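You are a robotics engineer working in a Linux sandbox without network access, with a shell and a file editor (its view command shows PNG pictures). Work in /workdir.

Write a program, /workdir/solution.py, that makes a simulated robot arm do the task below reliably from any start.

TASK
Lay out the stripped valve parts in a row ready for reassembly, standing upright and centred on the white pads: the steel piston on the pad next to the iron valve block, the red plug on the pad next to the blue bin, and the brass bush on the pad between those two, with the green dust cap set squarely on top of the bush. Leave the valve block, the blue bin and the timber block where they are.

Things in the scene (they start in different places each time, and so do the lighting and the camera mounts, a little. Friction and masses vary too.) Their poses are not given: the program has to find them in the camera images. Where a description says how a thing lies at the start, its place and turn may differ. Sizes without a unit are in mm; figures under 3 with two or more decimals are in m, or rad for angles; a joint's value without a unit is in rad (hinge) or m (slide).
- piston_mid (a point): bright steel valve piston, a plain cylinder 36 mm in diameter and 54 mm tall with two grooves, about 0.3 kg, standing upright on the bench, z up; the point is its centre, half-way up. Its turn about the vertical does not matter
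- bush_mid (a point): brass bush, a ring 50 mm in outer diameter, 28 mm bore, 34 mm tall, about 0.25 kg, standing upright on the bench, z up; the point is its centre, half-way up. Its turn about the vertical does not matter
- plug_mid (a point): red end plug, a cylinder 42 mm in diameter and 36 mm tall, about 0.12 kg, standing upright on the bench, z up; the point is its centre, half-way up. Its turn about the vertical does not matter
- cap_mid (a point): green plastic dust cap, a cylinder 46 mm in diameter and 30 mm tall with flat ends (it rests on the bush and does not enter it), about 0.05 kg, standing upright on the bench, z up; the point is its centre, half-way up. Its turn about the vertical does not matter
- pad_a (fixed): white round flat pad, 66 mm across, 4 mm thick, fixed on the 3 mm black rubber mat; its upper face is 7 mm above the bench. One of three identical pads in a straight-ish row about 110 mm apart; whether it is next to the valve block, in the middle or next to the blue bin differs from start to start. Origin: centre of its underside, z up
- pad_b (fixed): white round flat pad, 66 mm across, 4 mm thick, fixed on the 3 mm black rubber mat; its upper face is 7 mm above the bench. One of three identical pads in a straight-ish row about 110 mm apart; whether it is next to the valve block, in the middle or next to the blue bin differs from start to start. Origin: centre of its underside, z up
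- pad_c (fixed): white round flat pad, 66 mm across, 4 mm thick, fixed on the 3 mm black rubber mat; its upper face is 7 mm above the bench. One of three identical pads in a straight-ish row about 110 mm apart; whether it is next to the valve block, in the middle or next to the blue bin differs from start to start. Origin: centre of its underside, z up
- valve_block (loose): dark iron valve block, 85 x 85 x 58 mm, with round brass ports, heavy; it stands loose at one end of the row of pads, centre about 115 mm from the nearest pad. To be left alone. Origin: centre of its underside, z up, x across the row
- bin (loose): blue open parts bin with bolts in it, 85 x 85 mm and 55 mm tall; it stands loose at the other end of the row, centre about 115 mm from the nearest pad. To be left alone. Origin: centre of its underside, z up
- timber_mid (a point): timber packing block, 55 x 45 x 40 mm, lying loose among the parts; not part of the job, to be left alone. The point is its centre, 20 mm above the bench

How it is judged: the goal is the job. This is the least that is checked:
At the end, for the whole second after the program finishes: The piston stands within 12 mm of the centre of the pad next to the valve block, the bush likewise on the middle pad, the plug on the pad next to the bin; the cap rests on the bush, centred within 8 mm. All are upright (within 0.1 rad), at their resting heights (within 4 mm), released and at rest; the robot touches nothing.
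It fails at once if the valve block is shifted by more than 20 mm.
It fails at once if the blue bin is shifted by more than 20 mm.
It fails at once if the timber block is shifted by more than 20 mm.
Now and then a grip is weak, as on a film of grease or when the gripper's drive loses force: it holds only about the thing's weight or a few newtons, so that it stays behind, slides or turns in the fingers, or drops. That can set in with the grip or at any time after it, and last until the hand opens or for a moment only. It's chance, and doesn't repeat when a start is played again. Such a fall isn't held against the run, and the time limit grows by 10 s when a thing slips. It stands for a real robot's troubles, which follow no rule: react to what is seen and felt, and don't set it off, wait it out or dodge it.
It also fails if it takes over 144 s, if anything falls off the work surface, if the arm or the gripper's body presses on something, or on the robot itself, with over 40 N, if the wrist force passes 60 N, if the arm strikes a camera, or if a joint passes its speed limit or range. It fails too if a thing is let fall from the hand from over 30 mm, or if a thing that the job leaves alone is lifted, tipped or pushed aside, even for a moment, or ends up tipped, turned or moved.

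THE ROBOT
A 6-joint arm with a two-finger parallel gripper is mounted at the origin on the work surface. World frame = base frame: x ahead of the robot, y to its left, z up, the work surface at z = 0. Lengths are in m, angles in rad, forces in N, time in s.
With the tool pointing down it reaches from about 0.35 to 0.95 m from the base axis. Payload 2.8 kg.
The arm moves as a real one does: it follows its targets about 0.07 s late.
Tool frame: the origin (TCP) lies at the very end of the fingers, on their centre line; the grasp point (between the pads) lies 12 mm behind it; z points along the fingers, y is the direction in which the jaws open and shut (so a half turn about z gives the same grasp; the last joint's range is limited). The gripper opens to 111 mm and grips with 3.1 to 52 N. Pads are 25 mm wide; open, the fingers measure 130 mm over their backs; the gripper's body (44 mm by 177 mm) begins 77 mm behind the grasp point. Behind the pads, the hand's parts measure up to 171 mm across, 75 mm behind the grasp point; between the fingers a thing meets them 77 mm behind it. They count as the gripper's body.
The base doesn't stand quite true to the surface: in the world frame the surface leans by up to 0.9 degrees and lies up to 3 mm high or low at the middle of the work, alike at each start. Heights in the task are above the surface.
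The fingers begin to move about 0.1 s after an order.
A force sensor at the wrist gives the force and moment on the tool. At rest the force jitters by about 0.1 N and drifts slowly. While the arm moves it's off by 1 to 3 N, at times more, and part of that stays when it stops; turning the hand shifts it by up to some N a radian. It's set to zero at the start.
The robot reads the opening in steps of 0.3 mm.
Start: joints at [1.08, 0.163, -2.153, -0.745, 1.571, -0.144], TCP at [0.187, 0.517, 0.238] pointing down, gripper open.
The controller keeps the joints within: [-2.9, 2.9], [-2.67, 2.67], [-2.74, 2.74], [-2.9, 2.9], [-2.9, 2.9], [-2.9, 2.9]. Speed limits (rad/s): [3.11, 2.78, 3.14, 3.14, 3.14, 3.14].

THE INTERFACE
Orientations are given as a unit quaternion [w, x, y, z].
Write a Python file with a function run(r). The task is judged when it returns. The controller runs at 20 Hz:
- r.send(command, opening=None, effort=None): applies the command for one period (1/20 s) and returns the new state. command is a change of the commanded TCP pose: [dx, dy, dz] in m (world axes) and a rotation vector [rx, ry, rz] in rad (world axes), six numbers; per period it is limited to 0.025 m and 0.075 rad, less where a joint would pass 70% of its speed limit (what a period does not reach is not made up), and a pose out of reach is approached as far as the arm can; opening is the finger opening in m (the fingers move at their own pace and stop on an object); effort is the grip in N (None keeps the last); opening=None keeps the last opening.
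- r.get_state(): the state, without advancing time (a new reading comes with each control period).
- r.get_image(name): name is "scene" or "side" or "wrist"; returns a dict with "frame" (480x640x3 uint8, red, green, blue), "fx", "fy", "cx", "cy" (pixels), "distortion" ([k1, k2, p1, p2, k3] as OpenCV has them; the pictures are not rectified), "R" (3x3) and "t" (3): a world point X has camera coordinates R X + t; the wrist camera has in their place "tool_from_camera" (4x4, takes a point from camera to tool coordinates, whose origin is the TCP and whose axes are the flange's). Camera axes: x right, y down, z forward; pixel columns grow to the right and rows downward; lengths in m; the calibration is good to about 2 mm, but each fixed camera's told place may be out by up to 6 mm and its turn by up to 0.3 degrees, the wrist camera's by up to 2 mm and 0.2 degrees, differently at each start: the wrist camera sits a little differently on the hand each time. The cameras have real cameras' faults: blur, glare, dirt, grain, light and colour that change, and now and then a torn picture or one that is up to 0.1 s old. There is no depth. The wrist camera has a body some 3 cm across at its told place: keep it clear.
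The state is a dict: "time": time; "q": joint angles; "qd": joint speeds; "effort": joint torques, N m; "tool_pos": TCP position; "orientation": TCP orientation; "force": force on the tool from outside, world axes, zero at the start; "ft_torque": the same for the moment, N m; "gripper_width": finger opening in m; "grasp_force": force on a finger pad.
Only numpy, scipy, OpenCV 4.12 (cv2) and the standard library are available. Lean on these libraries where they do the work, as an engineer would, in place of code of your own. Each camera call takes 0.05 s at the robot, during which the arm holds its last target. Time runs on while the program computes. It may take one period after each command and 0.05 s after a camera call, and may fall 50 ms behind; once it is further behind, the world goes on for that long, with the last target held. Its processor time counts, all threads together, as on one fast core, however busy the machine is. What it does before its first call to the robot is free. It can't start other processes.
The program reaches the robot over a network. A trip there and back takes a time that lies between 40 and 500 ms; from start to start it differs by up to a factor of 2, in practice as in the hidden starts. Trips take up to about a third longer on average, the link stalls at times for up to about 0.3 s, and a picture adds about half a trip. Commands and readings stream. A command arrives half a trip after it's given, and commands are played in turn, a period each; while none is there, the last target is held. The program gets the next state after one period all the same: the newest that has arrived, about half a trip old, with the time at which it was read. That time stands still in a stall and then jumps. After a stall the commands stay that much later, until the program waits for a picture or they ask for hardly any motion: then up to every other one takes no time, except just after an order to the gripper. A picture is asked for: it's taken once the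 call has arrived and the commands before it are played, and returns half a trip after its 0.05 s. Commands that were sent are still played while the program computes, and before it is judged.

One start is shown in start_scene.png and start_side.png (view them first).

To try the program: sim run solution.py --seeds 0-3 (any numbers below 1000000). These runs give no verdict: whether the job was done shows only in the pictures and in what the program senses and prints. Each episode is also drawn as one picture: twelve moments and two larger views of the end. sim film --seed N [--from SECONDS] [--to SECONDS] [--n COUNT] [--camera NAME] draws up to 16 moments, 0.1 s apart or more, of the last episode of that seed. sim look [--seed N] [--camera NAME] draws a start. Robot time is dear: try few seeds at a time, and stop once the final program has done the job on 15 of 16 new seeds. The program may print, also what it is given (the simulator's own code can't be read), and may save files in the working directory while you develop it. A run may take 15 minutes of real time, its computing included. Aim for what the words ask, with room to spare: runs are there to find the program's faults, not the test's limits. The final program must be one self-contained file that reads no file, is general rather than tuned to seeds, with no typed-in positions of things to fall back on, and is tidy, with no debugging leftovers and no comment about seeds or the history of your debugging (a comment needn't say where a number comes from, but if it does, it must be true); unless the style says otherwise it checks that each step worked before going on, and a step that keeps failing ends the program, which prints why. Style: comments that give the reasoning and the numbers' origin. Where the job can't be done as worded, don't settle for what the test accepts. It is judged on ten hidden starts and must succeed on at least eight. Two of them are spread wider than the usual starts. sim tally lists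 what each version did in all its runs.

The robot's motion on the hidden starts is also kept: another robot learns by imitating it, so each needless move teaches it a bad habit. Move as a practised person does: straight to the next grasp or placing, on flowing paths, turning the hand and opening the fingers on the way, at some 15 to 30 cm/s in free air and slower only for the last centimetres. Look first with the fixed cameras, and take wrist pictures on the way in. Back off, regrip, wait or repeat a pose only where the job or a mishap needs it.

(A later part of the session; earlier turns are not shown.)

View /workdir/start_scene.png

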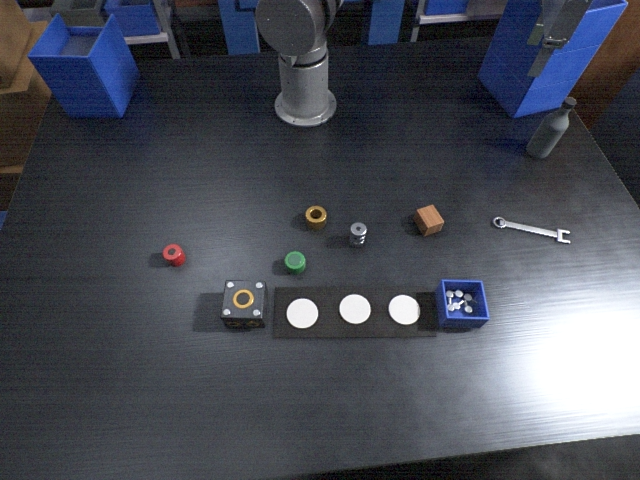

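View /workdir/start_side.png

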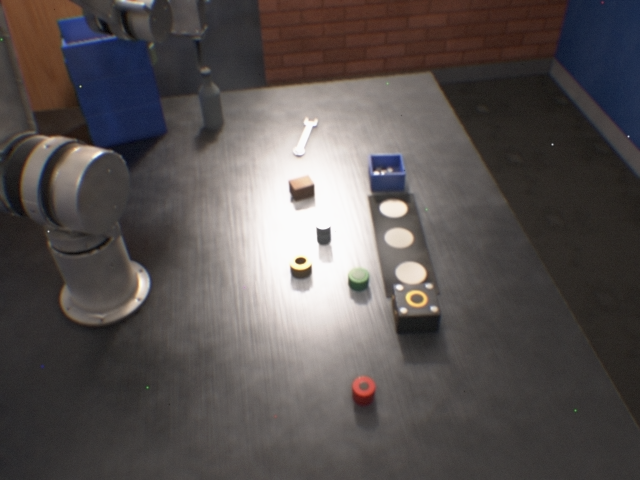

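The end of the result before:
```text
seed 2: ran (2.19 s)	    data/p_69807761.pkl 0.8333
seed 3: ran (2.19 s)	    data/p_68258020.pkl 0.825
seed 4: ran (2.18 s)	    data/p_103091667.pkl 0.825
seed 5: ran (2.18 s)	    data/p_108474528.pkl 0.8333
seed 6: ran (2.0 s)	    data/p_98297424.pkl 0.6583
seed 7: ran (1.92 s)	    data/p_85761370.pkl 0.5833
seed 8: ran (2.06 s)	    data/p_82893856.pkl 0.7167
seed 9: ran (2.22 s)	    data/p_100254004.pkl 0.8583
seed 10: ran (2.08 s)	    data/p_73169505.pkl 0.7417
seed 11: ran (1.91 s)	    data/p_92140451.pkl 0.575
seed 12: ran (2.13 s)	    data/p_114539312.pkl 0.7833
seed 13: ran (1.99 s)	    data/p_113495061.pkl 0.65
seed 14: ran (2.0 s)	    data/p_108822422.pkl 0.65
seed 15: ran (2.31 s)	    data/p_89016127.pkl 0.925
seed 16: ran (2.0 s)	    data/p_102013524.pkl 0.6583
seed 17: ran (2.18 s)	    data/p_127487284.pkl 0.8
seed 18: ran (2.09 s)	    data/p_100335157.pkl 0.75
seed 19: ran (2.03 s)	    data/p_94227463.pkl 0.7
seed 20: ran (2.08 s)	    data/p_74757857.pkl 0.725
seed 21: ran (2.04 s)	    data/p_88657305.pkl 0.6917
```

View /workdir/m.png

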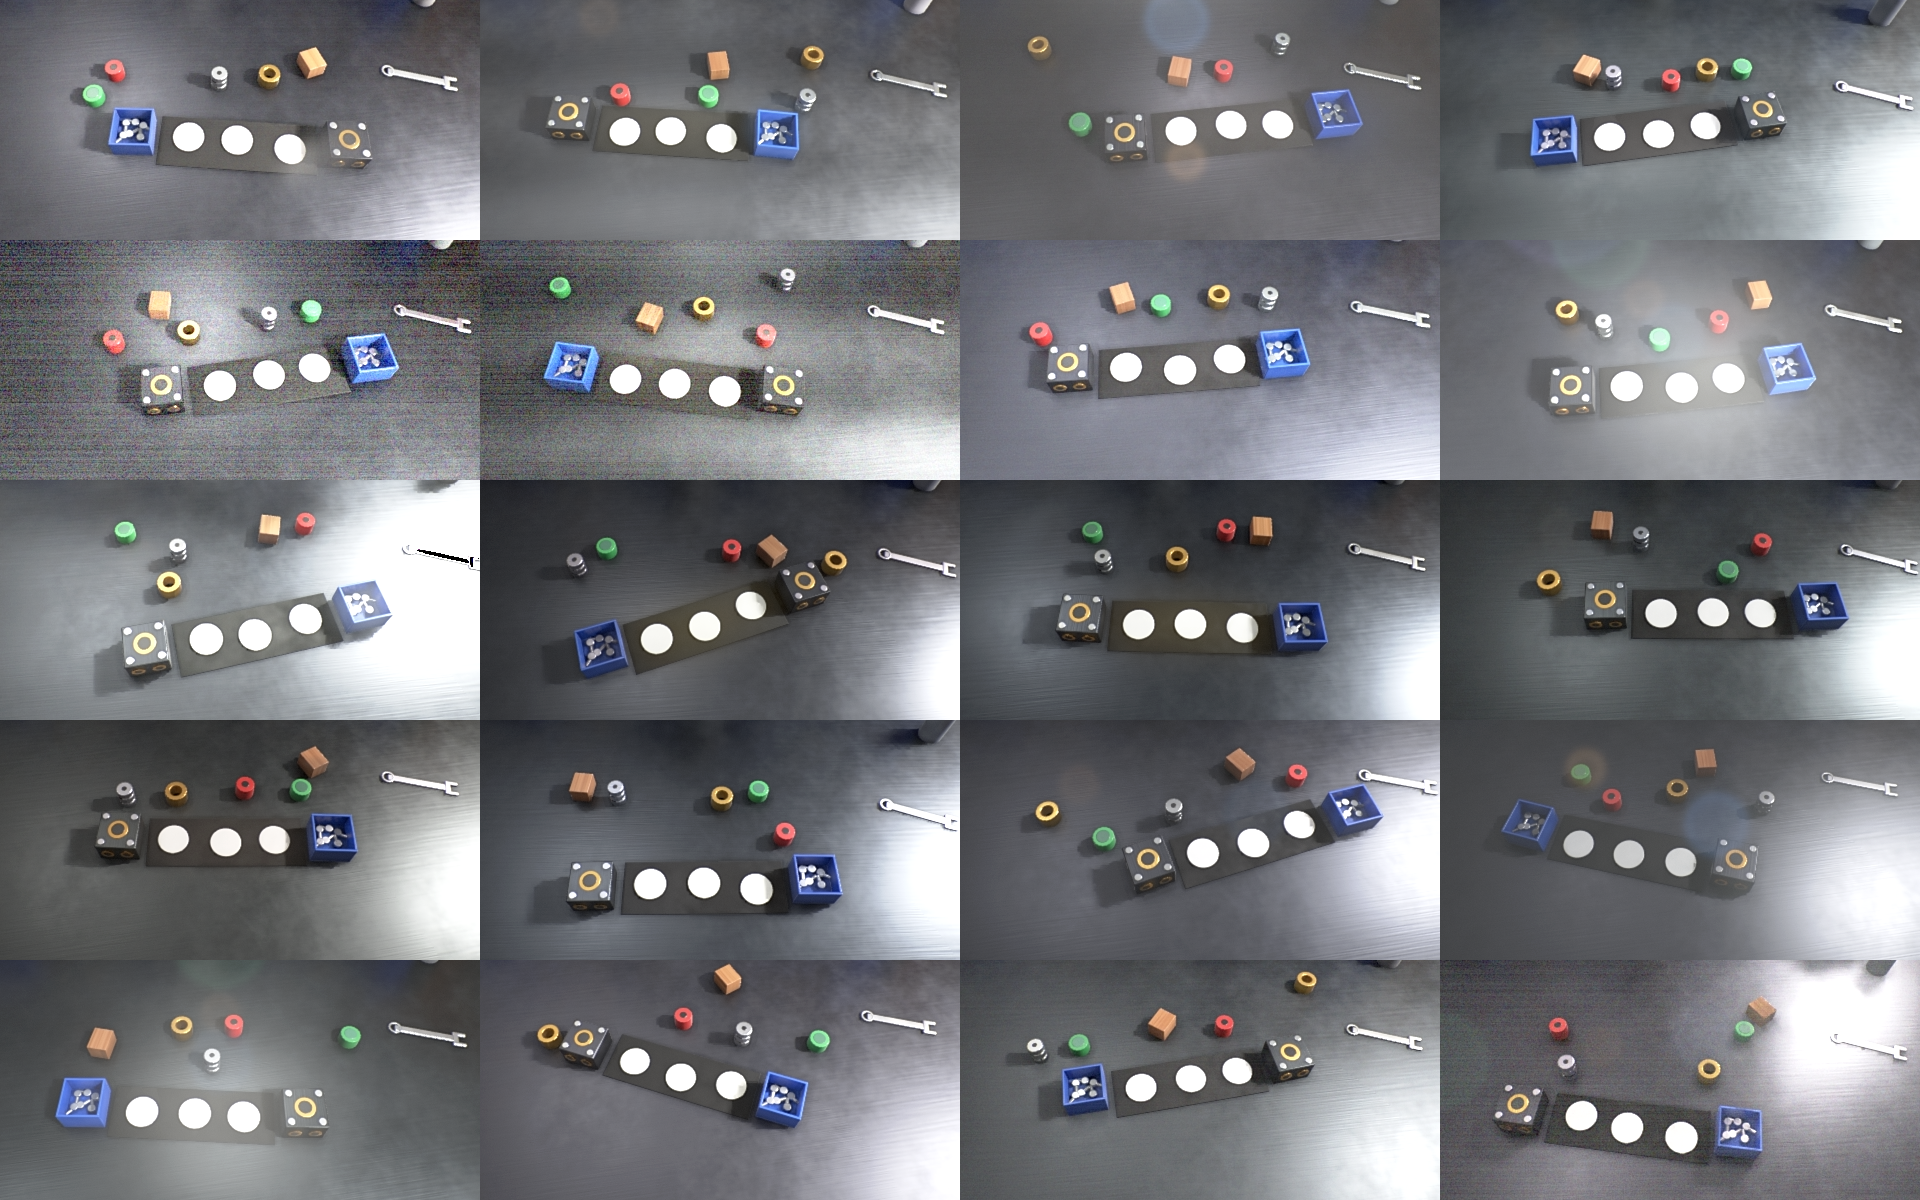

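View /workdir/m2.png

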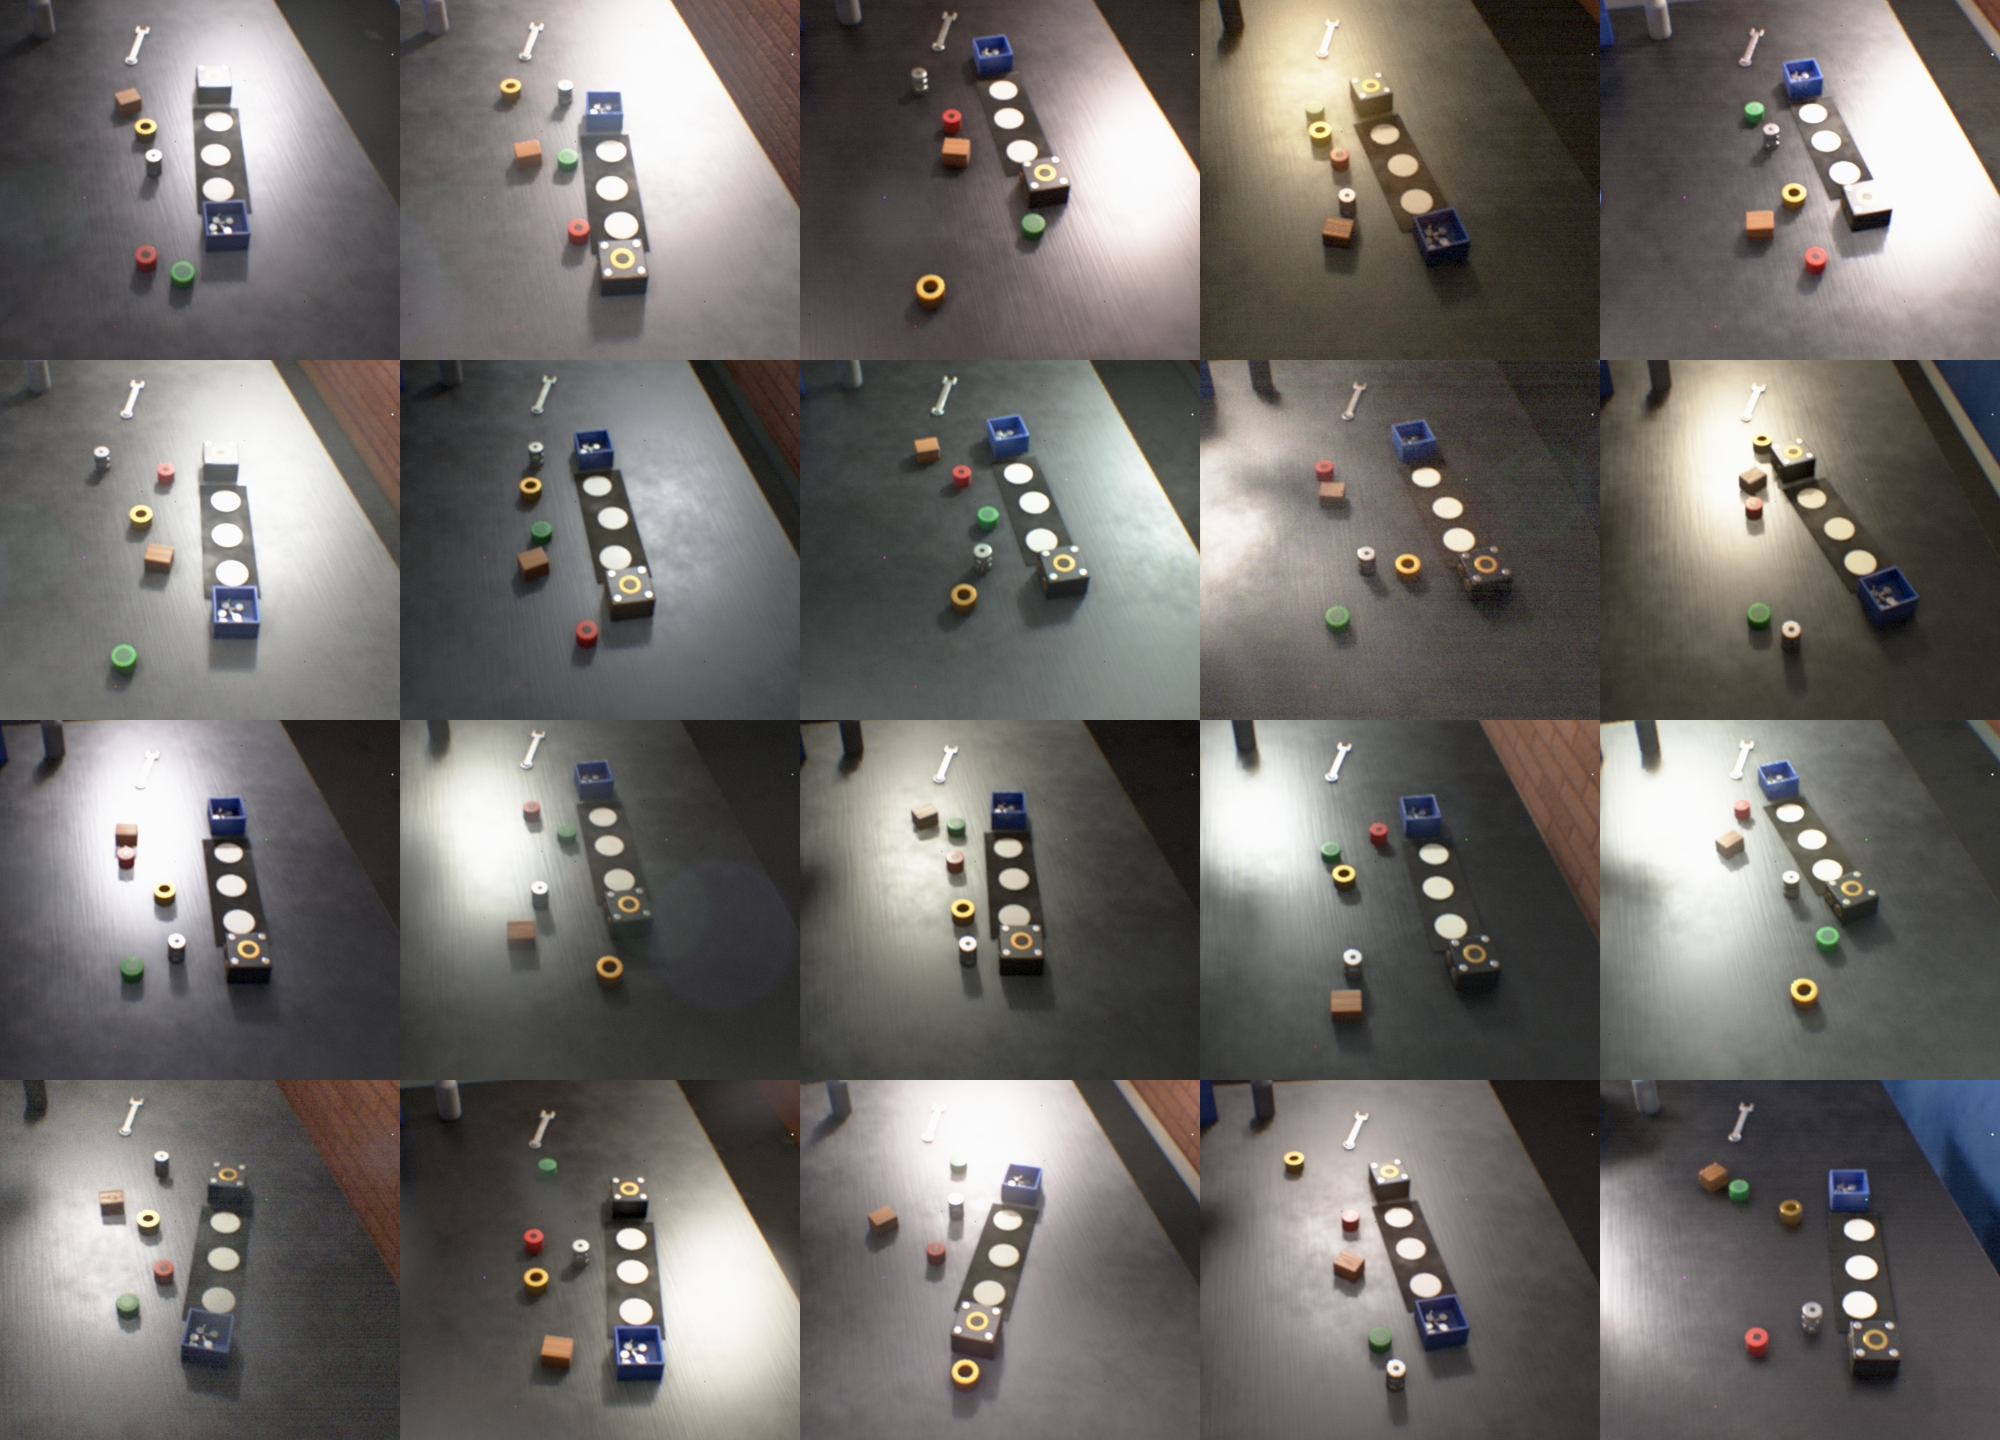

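```bash
cd /workdir; cat > part1.py <<'E'
"""Lay out the valve parts on the white pads.

The two fixed cameras give a map of the bench.  Each part is then fetched in one sweep: a wrist
picture on the way in corrects the map, the part is carried just clear of what stands in its way,
and it is let go once the wrist feels it land.  A part that slips is looked for and fetched again.

Everything is worked out in the bench frame (z = 0 on the bench, z along its normal), in metres,
radians, newtons and seconds.  Only View and Arm know of the robot's base frame.
"""
import itertools
from dataclasses import dataclass, field

import cv2
import numpy as np
from scipy.signal import convolve, windows
from scipy.spatial.transform import Rotation

# The bench in the base frame is z = z0 + sx * x + sy * y, alike at each start.  The figures come
# from touching it with the fingertips at three places; they amount to a lean of 0.89 degrees.
BENCH_Z0, BENCH_SX, BENCH_SY = -0.0027, 0.0083, -0.0131
BENCH_TURN = Rotation.from_rotvec([BENCH_SY, -BENCH_SX, 0.0])
BENCH_ORIGIN = np.array([0.0, 0.0, BENCH_Z0])

# The row, from the task.
MAT_TOP, PAD_TOP = 0.003, 0.007
PAD_PITCH, END_PITCH = 0.110, 0.115

# The hand, from the task.  Open, the fingers are 111 mm apart and 130 mm over their backs.
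FINGER_WIDTH, FINGER_THICKNESS = 0.025, 0.0095
BODY_BEHIND_TCP, BODY_SIZE = 0.087, (0.044, 0.177)
REACH = (0.33, 0.92)    # about the task's 0.35 to 0.95 m, short of the stretched arm


class JobFailed(Exception):
    """A step failed for good; the message says why."""


def unit(angle):
    return np.stack([np.cos(angle), np.sin(angle)], axis=-1)


def as_complex(xy):
    """Points of the plane as complex numbers, so that a turn is a product."""
    return xy[..., 0] + 1j * xy[..., 1]


def grid(xs, ys, yaws=(0.0,)):
    return np.stack(np.meshgrid(xs, ys, yaws, indexing="ij"), axis=-1).reshape(-1, 3)


# ------------------------------------------------------------------------------------- shapes

def circle(radius, count=32, centre=0j):
    """Points round a circle, and the outward normal at each."""
    normals = np.exp(2j * np.pi * np.arange(count) / count)
    return centre + radius * normals, normals


def rectangle(length, width):
    """Points round a rectangle, and the outward normal at each."""
    along = np.linspace(-0.48, 0.48, 8)
    sides = [((across / 2 + 1j * along * span) * 1j ** k, np.full(8, 1j ** k))
             for k, (across, span) in enumerate([(length, width), (width, length)] * 2)]
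    return tuple(np.concatenate(column) for column in zip(*sides))


@dataclass
class Shape:
    """An upright prism.  Its hue is the angle in the a-b plane of Lab, in degrees."""
    outline: tuple
    height: float
    hue: float = None
    marks: list = field(default_factory=list)   # further edges on its top face

    @property
    def radius(self):
        return np.abs(self.outline[0]).max()


# Outer sizes are the task's.  Hues and the marks on the top faces were read off pictures.
SHAPES = {
    "piston": Shape(circle(0.018), 0.054, None, [circle(0.0063, 12)]),
    "bush": Shape(circle(0.025), 0.034, 78, [circle(0.014, 20)]),
    "plug": Shape(circle(0.021), 0.036, 28, [circle(0.0085, 12)]),
    "cap": Shape(circle(0.023), 0.030, 147, [circle(0.016, 12)]),
    "pad": Shape(circle(0.033, 48), 0.0),
    "timber": Shape(rectangle(0.055, 0.045), 0.040, 55),
    "bin": Shape(rectangle(0.085, 0.085), 0.055, 287, [rectangle(0.077, 0.077)]),
    "valve block": Shape(rectangle(0.085, 0.085), 0.058, None,
                         [circle(0.021, 20), circle(0.014, 20)]
                         + [circle(0.007, 8, (0.031 + 0.031j) * 1j ** k) for k in range(4)]),
}
PARTS = ("piston", "bush", "plug", "cap")


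@dataclass(eq=False)
class Thing:
    """An entry of the map."""
    name: str
    xy: np.ndarray
    yaw: float = 0.0
    base: float = 0.0           # height of its underside
    seen_close: bool = False    # its place is from the wrist camera or from the hand itself

    @property
    def shape(self):
        return SHAPES[self.name]

    @property
    def top(self):
        return self.base + self.shape.height

    def distance(self, xy):
        """Distance of points from its footprint, zero or less inside it."""
        local = as_complex(xy - self.xy) * np.exp(-1j * self.yaw)
        points, normals = self.shape.outline
        if np.allclose(np.abs(points), self.shape.radius):
            return np.abs(local) - self.shape.radius
        return np.hypot(np.maximum(np.abs(local.real) - points.real.max(), 0),
                        np.maximum(np.abs(local.imag) - points.imag.max(), 0))


# ------------------------------------------------------------------------------------- vision

class View:
    """One picture, freed of distortion, with its camera placed in the bench frame."""

    def __init__(self, image, state):
        k = np.array([[image["fx"], 0, image["cx"]], [0, image["fy"], image["cy"]], [0, 0, 1]])
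        frame = cv2.undistort(image["frame"], k, np.asarray(image["distortion"], float))
        self.clear = np.zeros(frame.shape[:2], np.float32)
        self.clear[4:-4, 4:-4] = 1
        if "tool_from_camera" in image:
            mount = np.asarray(image["tool_from_camera"])
            tool = Rotation.from_quat(state["orientation"], scalar_first=True)
            axes = tool.as_matrix() @ mount[:3, :3]
            centre = state["tool_pos"] + tool.apply(mount[:3, 3])
            self._mask_hand(k @ np.linalg.inv(mount)[:3], state["gripper_width"])
        else:
            axes = np.asarray(image["R"]).T
            centre = -axes @ image["t"]
        self.centre = BENCH_TURN.inv().apply(centre - BENCH_ORIGIN)
        self.rays = k @ axes.T @ BENCH_TURN.as_matrix()
        self.lab = cv2.GaussianBlur(cv2.cvtColor(frame, cv2.COLOR_RGB2Lab).astype(np.float32),
                                    (0, 0), 0.8)
        self._find_edges()

    def _mask_hand(self, pixels_from_tool, opening):
        """Leave out what the fingers and the gripper's body hide, with 2 mm to spare."""
        x, inner = FINGER_WIDTH / 2 + 0.002, opening / 2 - 0.002
        outer = inner + FINGER_THICKNESS + 0.004
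        boxes = [((-x, x), (side * inner, side * outer), (-BODY_BEHIND_TCP, 0.002))
                 for side in (-1, 1)]
        boxes.append(((-BODY_SIZE[0], BODY_SIZE[0] / 2), (-BODY_SIZE[1], BODY_SIZE[1]),
                      (-BODY_BEHIND_TCP,)))
        for box in boxes:
            corners = cv2.perspectiveTransform(grid(*box)[None], pixels_from_tool)
            cv2.fillConvexPoly(self.clear, cv2.convexHull(corners.astype(np.int32)), 0)

    def _find_edges(self):
        """Edge directions as doubled angles, so that light-on-dark counts as dark-on-light.

        Dividing by the gradient energy nearby evens out light and shade.  The picture's median
        energy, which is its grain, keeps flat areas from being blown up into edges.
        """
        gx, gy = (cv2.Sobel(self.lab, cv2.CV_32F, *order, scale=1 / 8)
                  for order in ((1, 0), (0, 1)))
        # Colour edges count double: shadows and glare have none.
        weights = np.array([[1.0, 2.0, 2.0]], np.float32)
        xx, yy, xy = (cv2.transform(product, weights) for product in (gx * gx, gy * gy, gx * gy))
        energy = xx + yy
        grain = 3 * np.median(energy[::4, ::4]) + 2
        self.busy = cv2.blur(energy, (9, 9)) / grain
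        scale = self.clear / (0.5 * energy + 0.5 * grain * self.busy + grain)
        self.edges = cv2.merge([(xx - yy) * scale, 2 * xy * scale, self.clear])

    def project(self, ground, z):
        """Pixels of points given by their place on the bench (complex) and their height."""
        offset = ground - as_complex(self.centre)
        u, v, w = (row[0] * offset.real + row[1] * offset.imag + row[2] * (z - self.centre[2])
                   for row in self.rays)
        return (u + 1j * v) / np.maximum(w, 1e-3)

    @staticmethod
    def sample(picture, pixels):
        return cv2.remap(picture, pixels.real.astype(np.float32), pixels.imag.astype(np.float32),
                         cv2.INTER_LINEAR)

    def match(self, shape, poses, base):
        """How well the shape's edges lie on the picture's, for each pose (x, y, yaw).

        Returns the scores, about 0 on bare bench and about 1 for a crisp match, and the share
        of the outline that is in sight.
        """
        place, turn = as_complex(poses)[:, None], np.exp(1j * poses[:, 2:])
        top = base + shape.height
        points, normals = (np.concatenate(c) * turn for c in zip(shape.outline, *shape.marks))
        points = points + place
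        step = 0.001j * normals
        # Each edge element is a start, an end 1 mm further on, and whether the camera faces it.
        elements = [(self.project(points, top), self.project(points + step, top), 1.0)]
        if shape.height > 0:
            count = len(shape.outline[0])
            rim, sight = points[:, :count], as_complex(self.centre) - points[:, :count]
            facing = (normals[:, :count].conj() * sight).real > 0
            elements.append((self.project(rim, base), self.project(rim + step[:, :count], base),
                             facing))
            # The upright edges of the silhouette stand at the extreme bearings from the camera.
            bearing = np.angle(sight / (as_complex(self.centre) - place))
            ends = np.take_along_axis(rim, np.c_[bearing.argmin(1), bearing.argmax(1)], axis=1)
            for z in np.linspace(base, top, 6)[1:-1]:
                elements.append((self.project(ends, z), self.project(ends, z + 0.001), 1.0))
        total = in_sight = whole = 0
        for start, end, weight in elements:
            found = self.sample(self.edges, start)
            across = -np.exp(2j * np.angle(end - start).astype(np.float32))
            weight = np.broadcast_to(weight, start.shape)
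            total += (weight * (found[..., 0] * across.real + found[..., 1] * across.imag)).sum(1)
            in_sight += (weight * found[..., 2]).sum(1)
            whole += weight.sum(1)
        return total / np.maximum(in_sight, 0.7 * whole), in_sight / whole

    def cue(self, shape, poses, base):
        """Cheap evidence from 0 to 1 that the shape stands at each pose.

        It is the strength of the shape's hue there, or for a grey shape the absence of colour
        together with the presence of edges.
        """
        spots = as_complex(poses)[:, None] + circle(0.75 * shape.radius, 6)[0]
        pixels = self.project(spots, base + 0.8 * shape.height)
        # The bench is grey and fills most of the picture, so the median is the light's colour.
        tint = np.median(self.lab[::8, ::8, 1:], axis=(0, 1))
        colour = as_complex(self.sample(self.lab, pixels)[..., 1:] - tint)
        strength = np.tanh(np.abs(colour) / 20)
        if shape.hue is None:
            evidence = (1 - strength) * np.tanh(self.sample(self.busy, pixels) / 4)
        else:
            off_hue = np.angle(colour * np.exp(-1j * np.radians(shape.hue)))
            evidence = strength * np.exp(-(off_hue / np.radians(28)) ** 2)
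        return (evidence * self.sample(self.clear, pixels)).mean(1)


def match(views, shape, poses, base):
    return np.mean([view.match(shape, poses, base)[0] for view in views], axis=0)


def refine(views, thing, span, turn=0.0):
    """The best match within span and turn of a thing's entry: the new entry and its score."""
    pose, step = np.r_[thing.xy, thing.yaw], min(0.002, span / 2)
    while True:
        shifts = np.arange(-span, span + step / 2, step)
        poses = pose + grid(shifts, shifts, np.linspace(-turn, turn, 7) if turn else (0.0,))
        scores = match(views, thing.shape, poses, thing.base)
        pose = poses[scores.argmax()]
        if step < 0.0004:
            return Thing(thing.name, pose[:2], pose[2], thing.base), scores.max()
        span, step, turn = step, step / 2.5, turn / 3


def search(views, name, poses, base=0.0, count=4):
    """The best few separate matches among the poses, best first, as (entry, score, cue)."""
    shape = SHAPES[name]
    cues = np.mean([view.cue(shape, poses, base) for view in views], axis=0)
    likely = np.argsort(-cues)[:2000]
    poses, cues = poses[likely], cues[likely]
    merit = match(views, shape, poses, base) + cues
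    found = []
    for _ in range(count):
        best = poses[merit.argmax()]
        thing, score = refine(views, Thing(name, best[:2], best[2], base), 0.004)
        found.append((thing, score, cues[merit.argmax()]))
        merit[np.linalg.norm(poses[:, :2] - best[:2], axis=1) < shape.radius] = -np.inf
    return sorted(found, key=lambda hit: -hit[1] - hit[2])
E
cat > t0.py <<'E'
from part1 import *
import pickle,time
log,tr=pickle.load(open('data/q.pkl','rb'))
print(BENCH_TURN.inv().apply(np.array([[.41,-.15,.00268],[.41,.18,-.00165],[.78,.2,.00118]])-BENCH_ORIGIN))
def plan(v,xy,z,h=0.06,res=0.0003):
    a=np.arange(-h,h,res); g=(xy[0]+a[:,None])+1j*(xy[1]+a[None])
    return cv2.cvtColor(v.sample(v.lab,v.project(g,z)).astype('u1'),cv2.COLOR_Lab2BGR)
out=[]
for i,n,xy in [(2,'piston',(.53,.205)),(6,'plug',(.505,.09)),(6,'cap',(.45,.285)),(7,'bush',(.505,-.115)),(7,'valve block',(.59,-.255)),(2,'pad',(.665,.075))]:
    t0=time.process_time();v=View(*log[i][1:]);t1=time.process_time()
    t,s=refine([v],Thing(n,np.array(xy),0,0.007 if n=='pad' else 0),0.02,0.35 if n[0]=='v' else 0);t2=time.process_time()
    print(n,t.xy,t.yaw,s,v.cue(t.shape,np.r_[t.xy,0][None],0),t1-t0,t2-t1)
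    p=plan(v,t.xy,t.top)
    for pts,_ in [t.shape.outline]+t.shape.marks:
        for q in pts*np.exp(1j*t.yaw): cv2.circle(p,(int(200+q.imag/.0003),int(200+q.real/.0003)),2,(255,0,255),-1)
    out.append(p)
m=cv2.cvtColor(v.lab.astype('u1'),cv2.COLOR_Lab2BGR); m[v.clear==0]//=2
cv2.imwrite('m.png',np.vstack([np.hstack(out[:4]),np.hstack(out[4:]+[cv2.resize(m,(800,400))])]))
E
python3 t0.py
```

View /workdir/m.png

```text
[[ 4.10022375e-01 -1.50035315e-01  1.15682327e-05]
 [ 4.10004378e-01  1.79993090e-01  4.91562661e-06]
 [ 7.80016209e-01  1.99974417e-01  2.56879187e-05]]
piston [0.52624 0.20124] 0.0 0.8197675535312066 [0.6872065] 0.14659977200000007 0.009351448999999956
plug [0.49308 0.08744] 0.0 1.2493261736172896 [0.98946005] 0.028854171999999956 0.00812589599999991
cap [0.43696 0.29556] 0.0 1.014665416817167 [0.87298578] 0.028005367000000003 0.008884601999999964
bush [ 0.50324 -0.11372] 0.0 1.1023708747492895 [0.93222558] 0.024716976000000113 0.009788314999999992
valve block [ 0.59776 -0.24844] -0.2462962962962963 0.7807200163716578 [0.500645] 0.029560330999999884 0.10419709600000004
pad [0.66356 0.08228] 0.0 1.4158104741296103 [0.00644009] 0.02954755699999989 0.0041539729999999775
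```

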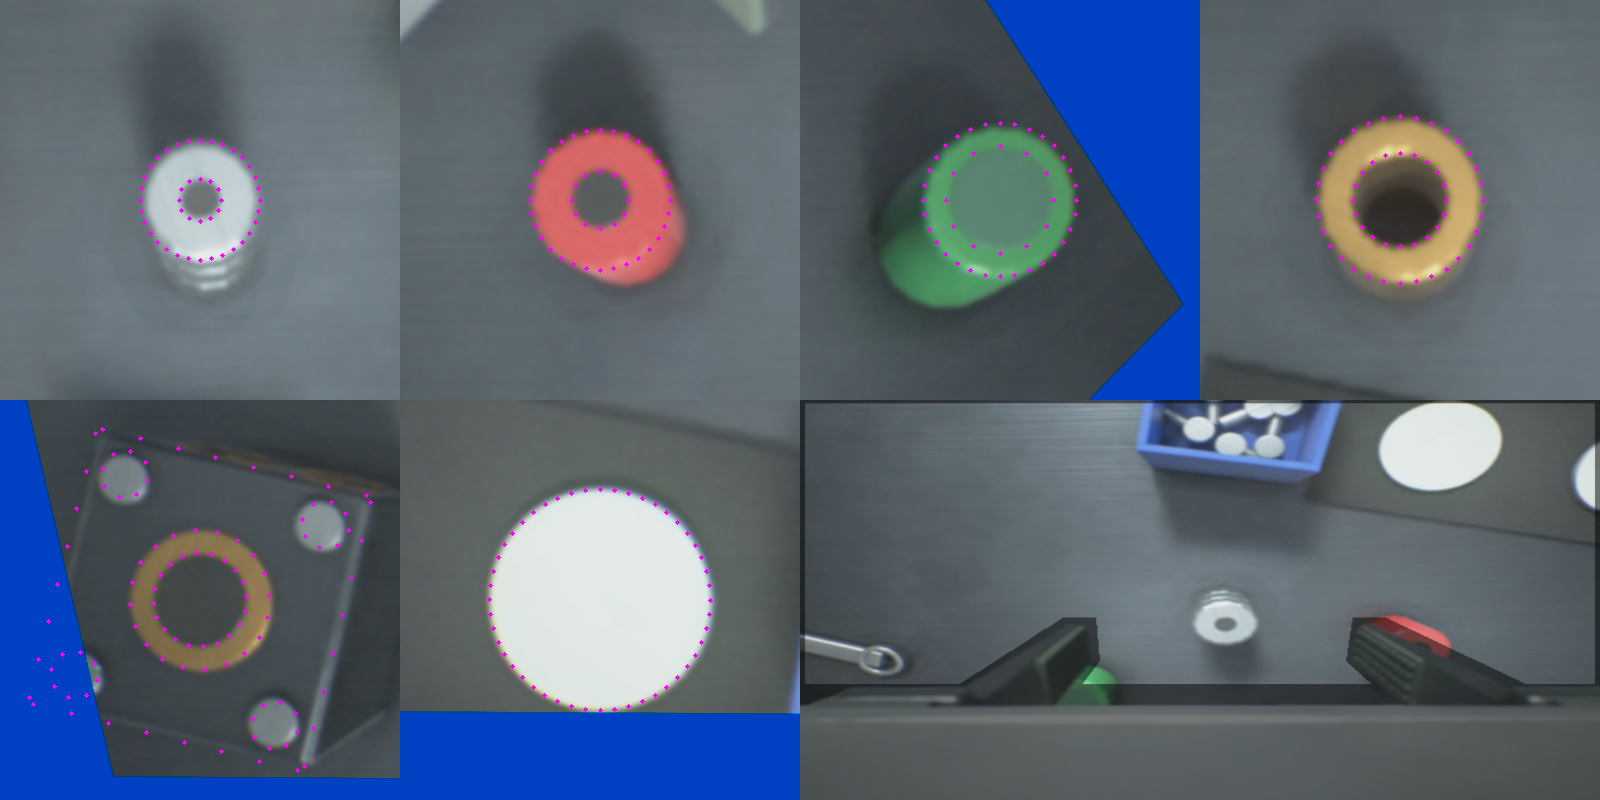

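```bash
cd /workdir; python3 - <<'E'
s=open('part1.py').read()
s=s.replace("(0.031 + 0.031j)","(0.0295 + 0.0295j)").replace("circle(0.016, 12)","circle(0.0155, 12)")
s=s.replace('''        It is the strength of the shape's hue there, or for a grey shape the absence of colour
        together with the presence of edges.
        """
''','''        It is the strength of the shape's hue there; for a grey shape, edges without colour; and
        for the flat white pad, how much brighter it is than the mat round it.
        """
        if shape.height == 0:
            inside, outside = (
                self.sample(self.lab, self.project(as_complex(poses)[:, None] + ring, base))[..., 0]
                for ring in (circle(size * shape.radius, 6)[0] for size in (0.7, 1.3)))
            return np.tanh(np.maximum(inside.min(1) - outside.mean(1), 0) / 60)
''')
open('part1.py','w').write(s)
E
cat > part2.py <<'E'


def reachable_poses():
    """A 4 mm grid over the bench ahead of the robot, as far as the hand reaches."""
    poses = grid(np.arange(0.25, REACH[1], 0.004), np.arange(-0.55, 0.55, 0.004))
    radius = np.abs(as_complex(poses))
    return poses[(radius > REACH[0]) & (radius < REACH[1])]


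def find_pads(view):
    """The best three white discs that form a row with about the right pitch."""
    hits = [hit for hit in search([view], "pad", reachable_poses(), PAD_TOP, 6) if hit[1] > MATCHED]
    rows = []
    for trio in itertools.permutations(hits, 3):
        first, middle, last = (hit[0].xy for hit in trio)
        misfit = max(np.linalg.norm(middle - (first + last) / 2),
                     abs(np.linalg.norm(last - first) / 2 - PAD_PITCH))
        if misfit < 0.3 * PAD_PITCH:
            rows.append(trio)
    if not rows:
        raise JobFailed("the row of three pads is not to be seen")
    return [hit[0] for hit in max(rows, key=lambda trio: sum(hit[1] + hit[2] for hit in trio))]


def align(view, landmarks):
    """Shift a fixed camera so that it agrees with the map; says whether it saw enough for that.

    Its told place and turn are out by up to 6 mm and 0.3 degrees, which from a metre away moves
    everything on the bench by nearly the same centimetre or so.
    """
    fits = [refine([view], thing, 0.024) for thing in landmarks]
    shifts = [thing.xy - seen.xy for thing, (seen, score) in zip(landmarks, fits) if score > MATCHED]
    if len(shifts) >= 2:
        view.centre[:2] += np.median(shifts, axis=0)
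    return len(shifts) >= 2


def find_ends(views, pads):
    """The valve block and the bin, and the pads in order from the block to the bin."""
    along = pads[2].xy - pads[0].xy
    along, yaw = along / np.linalg.norm(along), np.arctan2(along[1], along[0])
    options = []
    for way in (1, -1):
        row = pads[::way]
        ends = [Thing("valve block", row[0].xy - way * END_PITCH * along, yaw),
                Thing("bin", row[2].xy + way * END_PITCH * along, yaw)]
        blue = views[0].cue(SHAPES["bin"], np.r_[ends[1].xy, yaw][None], 0.0)[0]
        options.append((blue, row, ends))
    _, row, ends = max(options, key=lambda option: option[0])
    fits = [refine(views[:1], end, 0.03, 0.3) for end in ends]
    DBG.extend((t.name,s,blue,b) for (t,s),(blue,b) in zip(fits,[sorted(o[0] for o in options)]*2))
    if min(score for _, score in fits) < MATCHED / 2:
        raise JobFailed("the valve block and the bin are not to be seen at the ends of the row")
    return row, [end for end, _ in fits]


def find_loose(views, name, others, poses):
    """Look for a thing that stands on the bench clear of the others; None if it isn't seen."""
    shape = SHAPES[name]
    for other in others:
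        poses = poses[other.distance(poses[:, :2]) > 0.6 * shape.radius]
    if name == "timber":
        hits = search(views, name, poses, count=1)
        seen, score = refine(views, hits[0][0], 0.012, np.pi / 2)
        hits = [(seen, score, hits[0][2])]
    else:
        hits = search(views, name, poses)
    DBG.append((name,hits[0][1],hits[0][2],*(hits[1][1:] if len(hits)>1 else (0,0))))
    return hits[0][0]


def survey(scene, side):
    pads = find_pads(scene)
    views = [scene] + [side] * align(side, pads)
    pads, things = find_ends(views, pads)
    poses = reachable_poses()
    for name in ("cap", "plug", "bush", "timber", "piston"):
        things.append(find_loose(views, name, things + pads, poses))
    return pads, {thing.name: thing for thing in things}, views
MATCHED=0.45
DBG=[]
E
cat > t1.py <<'E'
exec(open('part1.py').read()+open('part2.py').read())
import pickle,time,glob
cv2.setNumThreads(1)
out=[]
for f in sorted(glob.glob('data/p_*')):
    log=pickle.load(open(f,'rb')); DBG.clear()
    t0=time.process_time(); sc,sd=View(*log[0][1:]),View(*log[1][1:]); c=sd.centre.copy()
    pads,th,views=survey(sc,sd)
    print('%.2f'%(time.process_time()-t0),len(views),np.round((sd.centre-c)[:2]*1e3),' '.join(d[0][:3]+' '+'/'.join('%.2f'%x for x in d[1:]) for d in DBG))
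    m=cv2.resize(log[0][1]['frame'][...,::-1]*0+cv2.cvtColor(sc.lab.astype('u1'),cv2.COLOR_Lab2BGR),None,fx=1.25,fy=1.25)
    for t in pads+list(th.values()):
        p=sc.project(t.shape.outline[0]*np.exp(1j*t.yaw)+as_complex(t.xy),t.top)*1.25
        cv2.polylines(m,[np.c_[p.real*8,p.imag*8].astype('i4')],True,(255,0,255),1,cv2.LINE_AA,3)
        cv2.putText(m,t.name[:3] if t.name!='pad' else str(pads.index(t)),(int(p.real.min()),int(p.imag.min())-3),0,.4,(0,255,255))
    out.append(m[200:480,150:650])
cv2.imwrite('m.png',np.vstack([np.hstack(out[i:i+4]) for i in range(0,20,4)]))
E
python3 t1.py
```

```text
Traceback (most recent call last):
  File "/workdir/t1.py", line 8, in <module>
    pads,th,views=survey(sc,sd)
                  ~~~~~~^^^^^^^
  File "<string>", line 351, in survey
  File "<string>", line 290, in find_pads
  File "<string>", line 268, in search
  File "<string>", line 230, in cue
  File "<string>", line 231, in <genexpr>
  File "<string>", line 186, in sample
cv2.error: OpenCV(4.12.0) /io/opencv/modules/imgproc/src/imgwarp.cpp:1713: error: (-215:Assertion failed) dst.cols < SHRT_MAX && dst.rows < SHRT_MAX && src.cols < SHRT_MAX && src.rows < SHRT_MAX in function 'remap'
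```

```bash
cd /workdir; sed -i 's/A 4 mm grid/A 5 mm grid/; s/REACH\[1\], 0.004), np.arange(-0.55, 0.55, 0.004)/REACH[1], 0.005), np.arange(-0.55, 0.55, 0.005)/' part2.py; python3 t1.py
```

View /workdir/m.png

```text
1.32 2 [ 4. -1.] val 0.92/0.00/0.80 bin 0.92/0.00/0.80 cap 1.02/0.92/0.84/0.03 plu 1.15/0.92/0.67/0.01 bus 1.11/0.71/0.43/0.70 tim 0.96/0.55/0.00/0.00 pis 1.04/0.87/0.22/0.78
1.09 2 [ 5. -4.] val 0.98/0.00/0.93 bin 0.87/0.00/0.93 cap 0.96/0.91/0.84/0.01 plu 1.11/0.96/0.10/0.60 bus 0.98/0.81/0.42/0.68 tim 0.93/0.73/0.00/0.00 pis 0.83/0.80/0.24/0.81
0.87 2 [ 3. 12.] val 0.86/0.01/0.92 bin 0.90/0.01/0.92 cap 1.03/0.90/0.21/0.46 plu 1.14/0.98/0.32/0.69 bus 1.01/0.85/0.46/0.62 tim 1.04/0.77/0.00/0.00 pis 0.82/0.83/0.31/0.86
0.73 2 [-1.  3.] val 1.01/0.05/0.94 bin 0.95/0.05/0.94 cap 0.76/0.53/0.76/0.04 plu 0.98/0.70/0.62/0.02 bus 1.03/0.61/0.33/0.60 tim 0.85/0.64/0.00/0.00 pis 1.05/0.71/0.16/0.85
0.75 2 [ 2. -7.] val 0.76/0.01/0.83 bin 0.75/0.01/0.83 cap 0.91/0.90/0.25/0.67 plu 0.96/0.93/0.23/0.70 bus 1.04/0.48/0.36/0.73 tim 0.85/0.58/0.00/0.00 pis 0.90/0.78/0.07/0.82
0.77 2 [0. 8.] val 0.86/0.01/0.79 bin 0.77/0.01/0.79 cap 1.00/0.96/0.76/0.06 plu 0.87/0.82/0.17/0.53 bus 1.04/0.53/0.33/0.75 tim 0.87/0.53/0.00/0.00 pis 0.83/0.81/0.14/0.88
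0.73 2 [1. 1.] val 1.00/0.04/0.56 bin 0.91/0.04/0.56 cap 0.97/0.91/0.88/0.02 plu 1.17/0.94/0.28/0.65 bus 1.13/0.79/0.49/0.78 tim 1.02/0.56/0.00/0.00 pis 0.96/0.79/0.20/0.82
0.72 2 [ 7. -5.] val 1.00/0.00/0.63 bin 0.93/0.00/0.63 cap 0.99/0.85/0.88/0.03 plu 1.09/0.94/0.24/0.62 bus 1.08/0.78/0.40/0.78 tim 0.84/0.63/0.00/0.00 pis 0.91/0.76/0.19/0.78
0.79 2 [4. 2.] val 1.01/0.01/0.56 bin 0.92/0.01/0.56 cap 0.96/0.89/0.81/0.04 plu 1.03/0.93/0.28/0.70 bus 1.12/0.70/0.43/0.58 tim 0.85/0.47/0.00/0.00 pis 1.03/0.83/0.17/0.85
0.73 2 [-2.  3.] val 1.01/0.02/0.86 bin 0.92/0.02/0.86 cap 1.03/0.87/0.81/0.03 plu 0.98/0.73/0.35/0.40 bus 0.92/0.65/0.43/0.62 tim 0.86/0.47/0.00/0.00 pis 1.01/0.65/0.17/0.86
0.73 2 [-12.  -2.] val 1.01/0.00/0.87 bin 0.90/0.00/0.87 cap 0.97/0.87/0.83/0.05 plu 1.00/0.72/0.50/0.18 bus 1.00/0.80/0.56/0.64 tim 0.96/0.62/0.00/0.00 pis 1.04/0.77/0.35/0.73
0.77 2 [ 2. -6.] val 0.96/0.00/0.82 bin 0.95/0.00/0.82 cap 0.86/0.77/0.22/0.36 plu 1.02/0.76/0.21/0.54 bus 1.10/0.93/0.41/0.41 tim 0.88/0.58/0.00/0.00 pis 0.96/0.92/0.21/0.89
0.93 2 [2. 4.] val 0.97/0.00/0.89 bin 0.90/0.00/0.89 cap 0.91/0.74/0.33/0.44 plu 0.96/0.69/0.72/0.07 bus 1.15/0.87/0.38/0.41 tim 0.88/0.53/0.00/0.00 pis 1.05/0.80/0.19/0.91
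0.90 2 [7. 6.] val 1.04/0.06/0.72 bin 0.90/0.06/0.72 cap 0.95/0.88/0.29/0.59 plu 1.10/0.96/0.25/0.65 bus 1.15/0.80/0.35/0.64 tim 0.92/0.72/0.00/0.00 pis 1.01/0.81/0.37/0.72
0.76 2 [-1.  1.] val 0.98/0.00/0.80 bin 0.94/0.00/0.80 cap 1.03/0.94/0.10/0.46 plu 0.93/0.86/0.21/0.64 bus 1.15/0.83/0.38/0.58 tim 0.89/0.57/0.00/0.00 pis 1.02/0.85/0.32/0.66
0.73 2 [5. 5.] val 0.90/0.08/0.39 bin 0.84/0.08/0.39 cap 0.90/0.65/0.78/0.03 plu 1.05/0.85/0.65/0.01 bus 1.01/0.56/0.45/0.47 tim 0.89/0.49/0.00/0.00 pis 0.94/0.85/0.07/0.92
0.74 2 [1. 3.] val 0.94/0.00/0.98 bin 0.95/0.00/0.98 cap 0.93/0.89/0.28/0.58 plu 1.15/0.98/0.28/0.63 bus 1.10/0.88/0.38/0.56 tim 1.01/0.81/0.00/0.00 pis 0.97/0.93/0.22/0.94
0.84 2 [-4. -7.] val 0.96/0.00/0.57 bin 0.96/0.00/0.57 cap 0.78/0.60/0.90/0.01 plu 1.03/0.87/0.15/0.61 bus 1.12/0.84/0.40/0.72 tim 0.89/0.64/0.00/0.00 pis 0.85/0.90/0.35/0.78
0.79 2 [-6.  3.] val 1.01/0.01/0.93 bin 0.87/0.01/0.93 cap 0.95/0.83/0.79/0.02 plu 0.96/0.71/0.36/0.52 bus 1.03/0.73/0.35/0.55 tim 0.88/0.67/0.00/0.00 pis 1.09/0.69/0.17/0.88
0.73 2 [-2. -7.] val 0.97/0.00/0.42 bin 0.77/0.00/0.42 cap 0.94/0.92/0.14/0.65 plu 1.12/0.96/0.34/0.66 bus 1.04/0.86/0.40/0.72 tim 0.79/0.63/0.00/0.00 pis 0.93/0.81/0.18/0.85
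```

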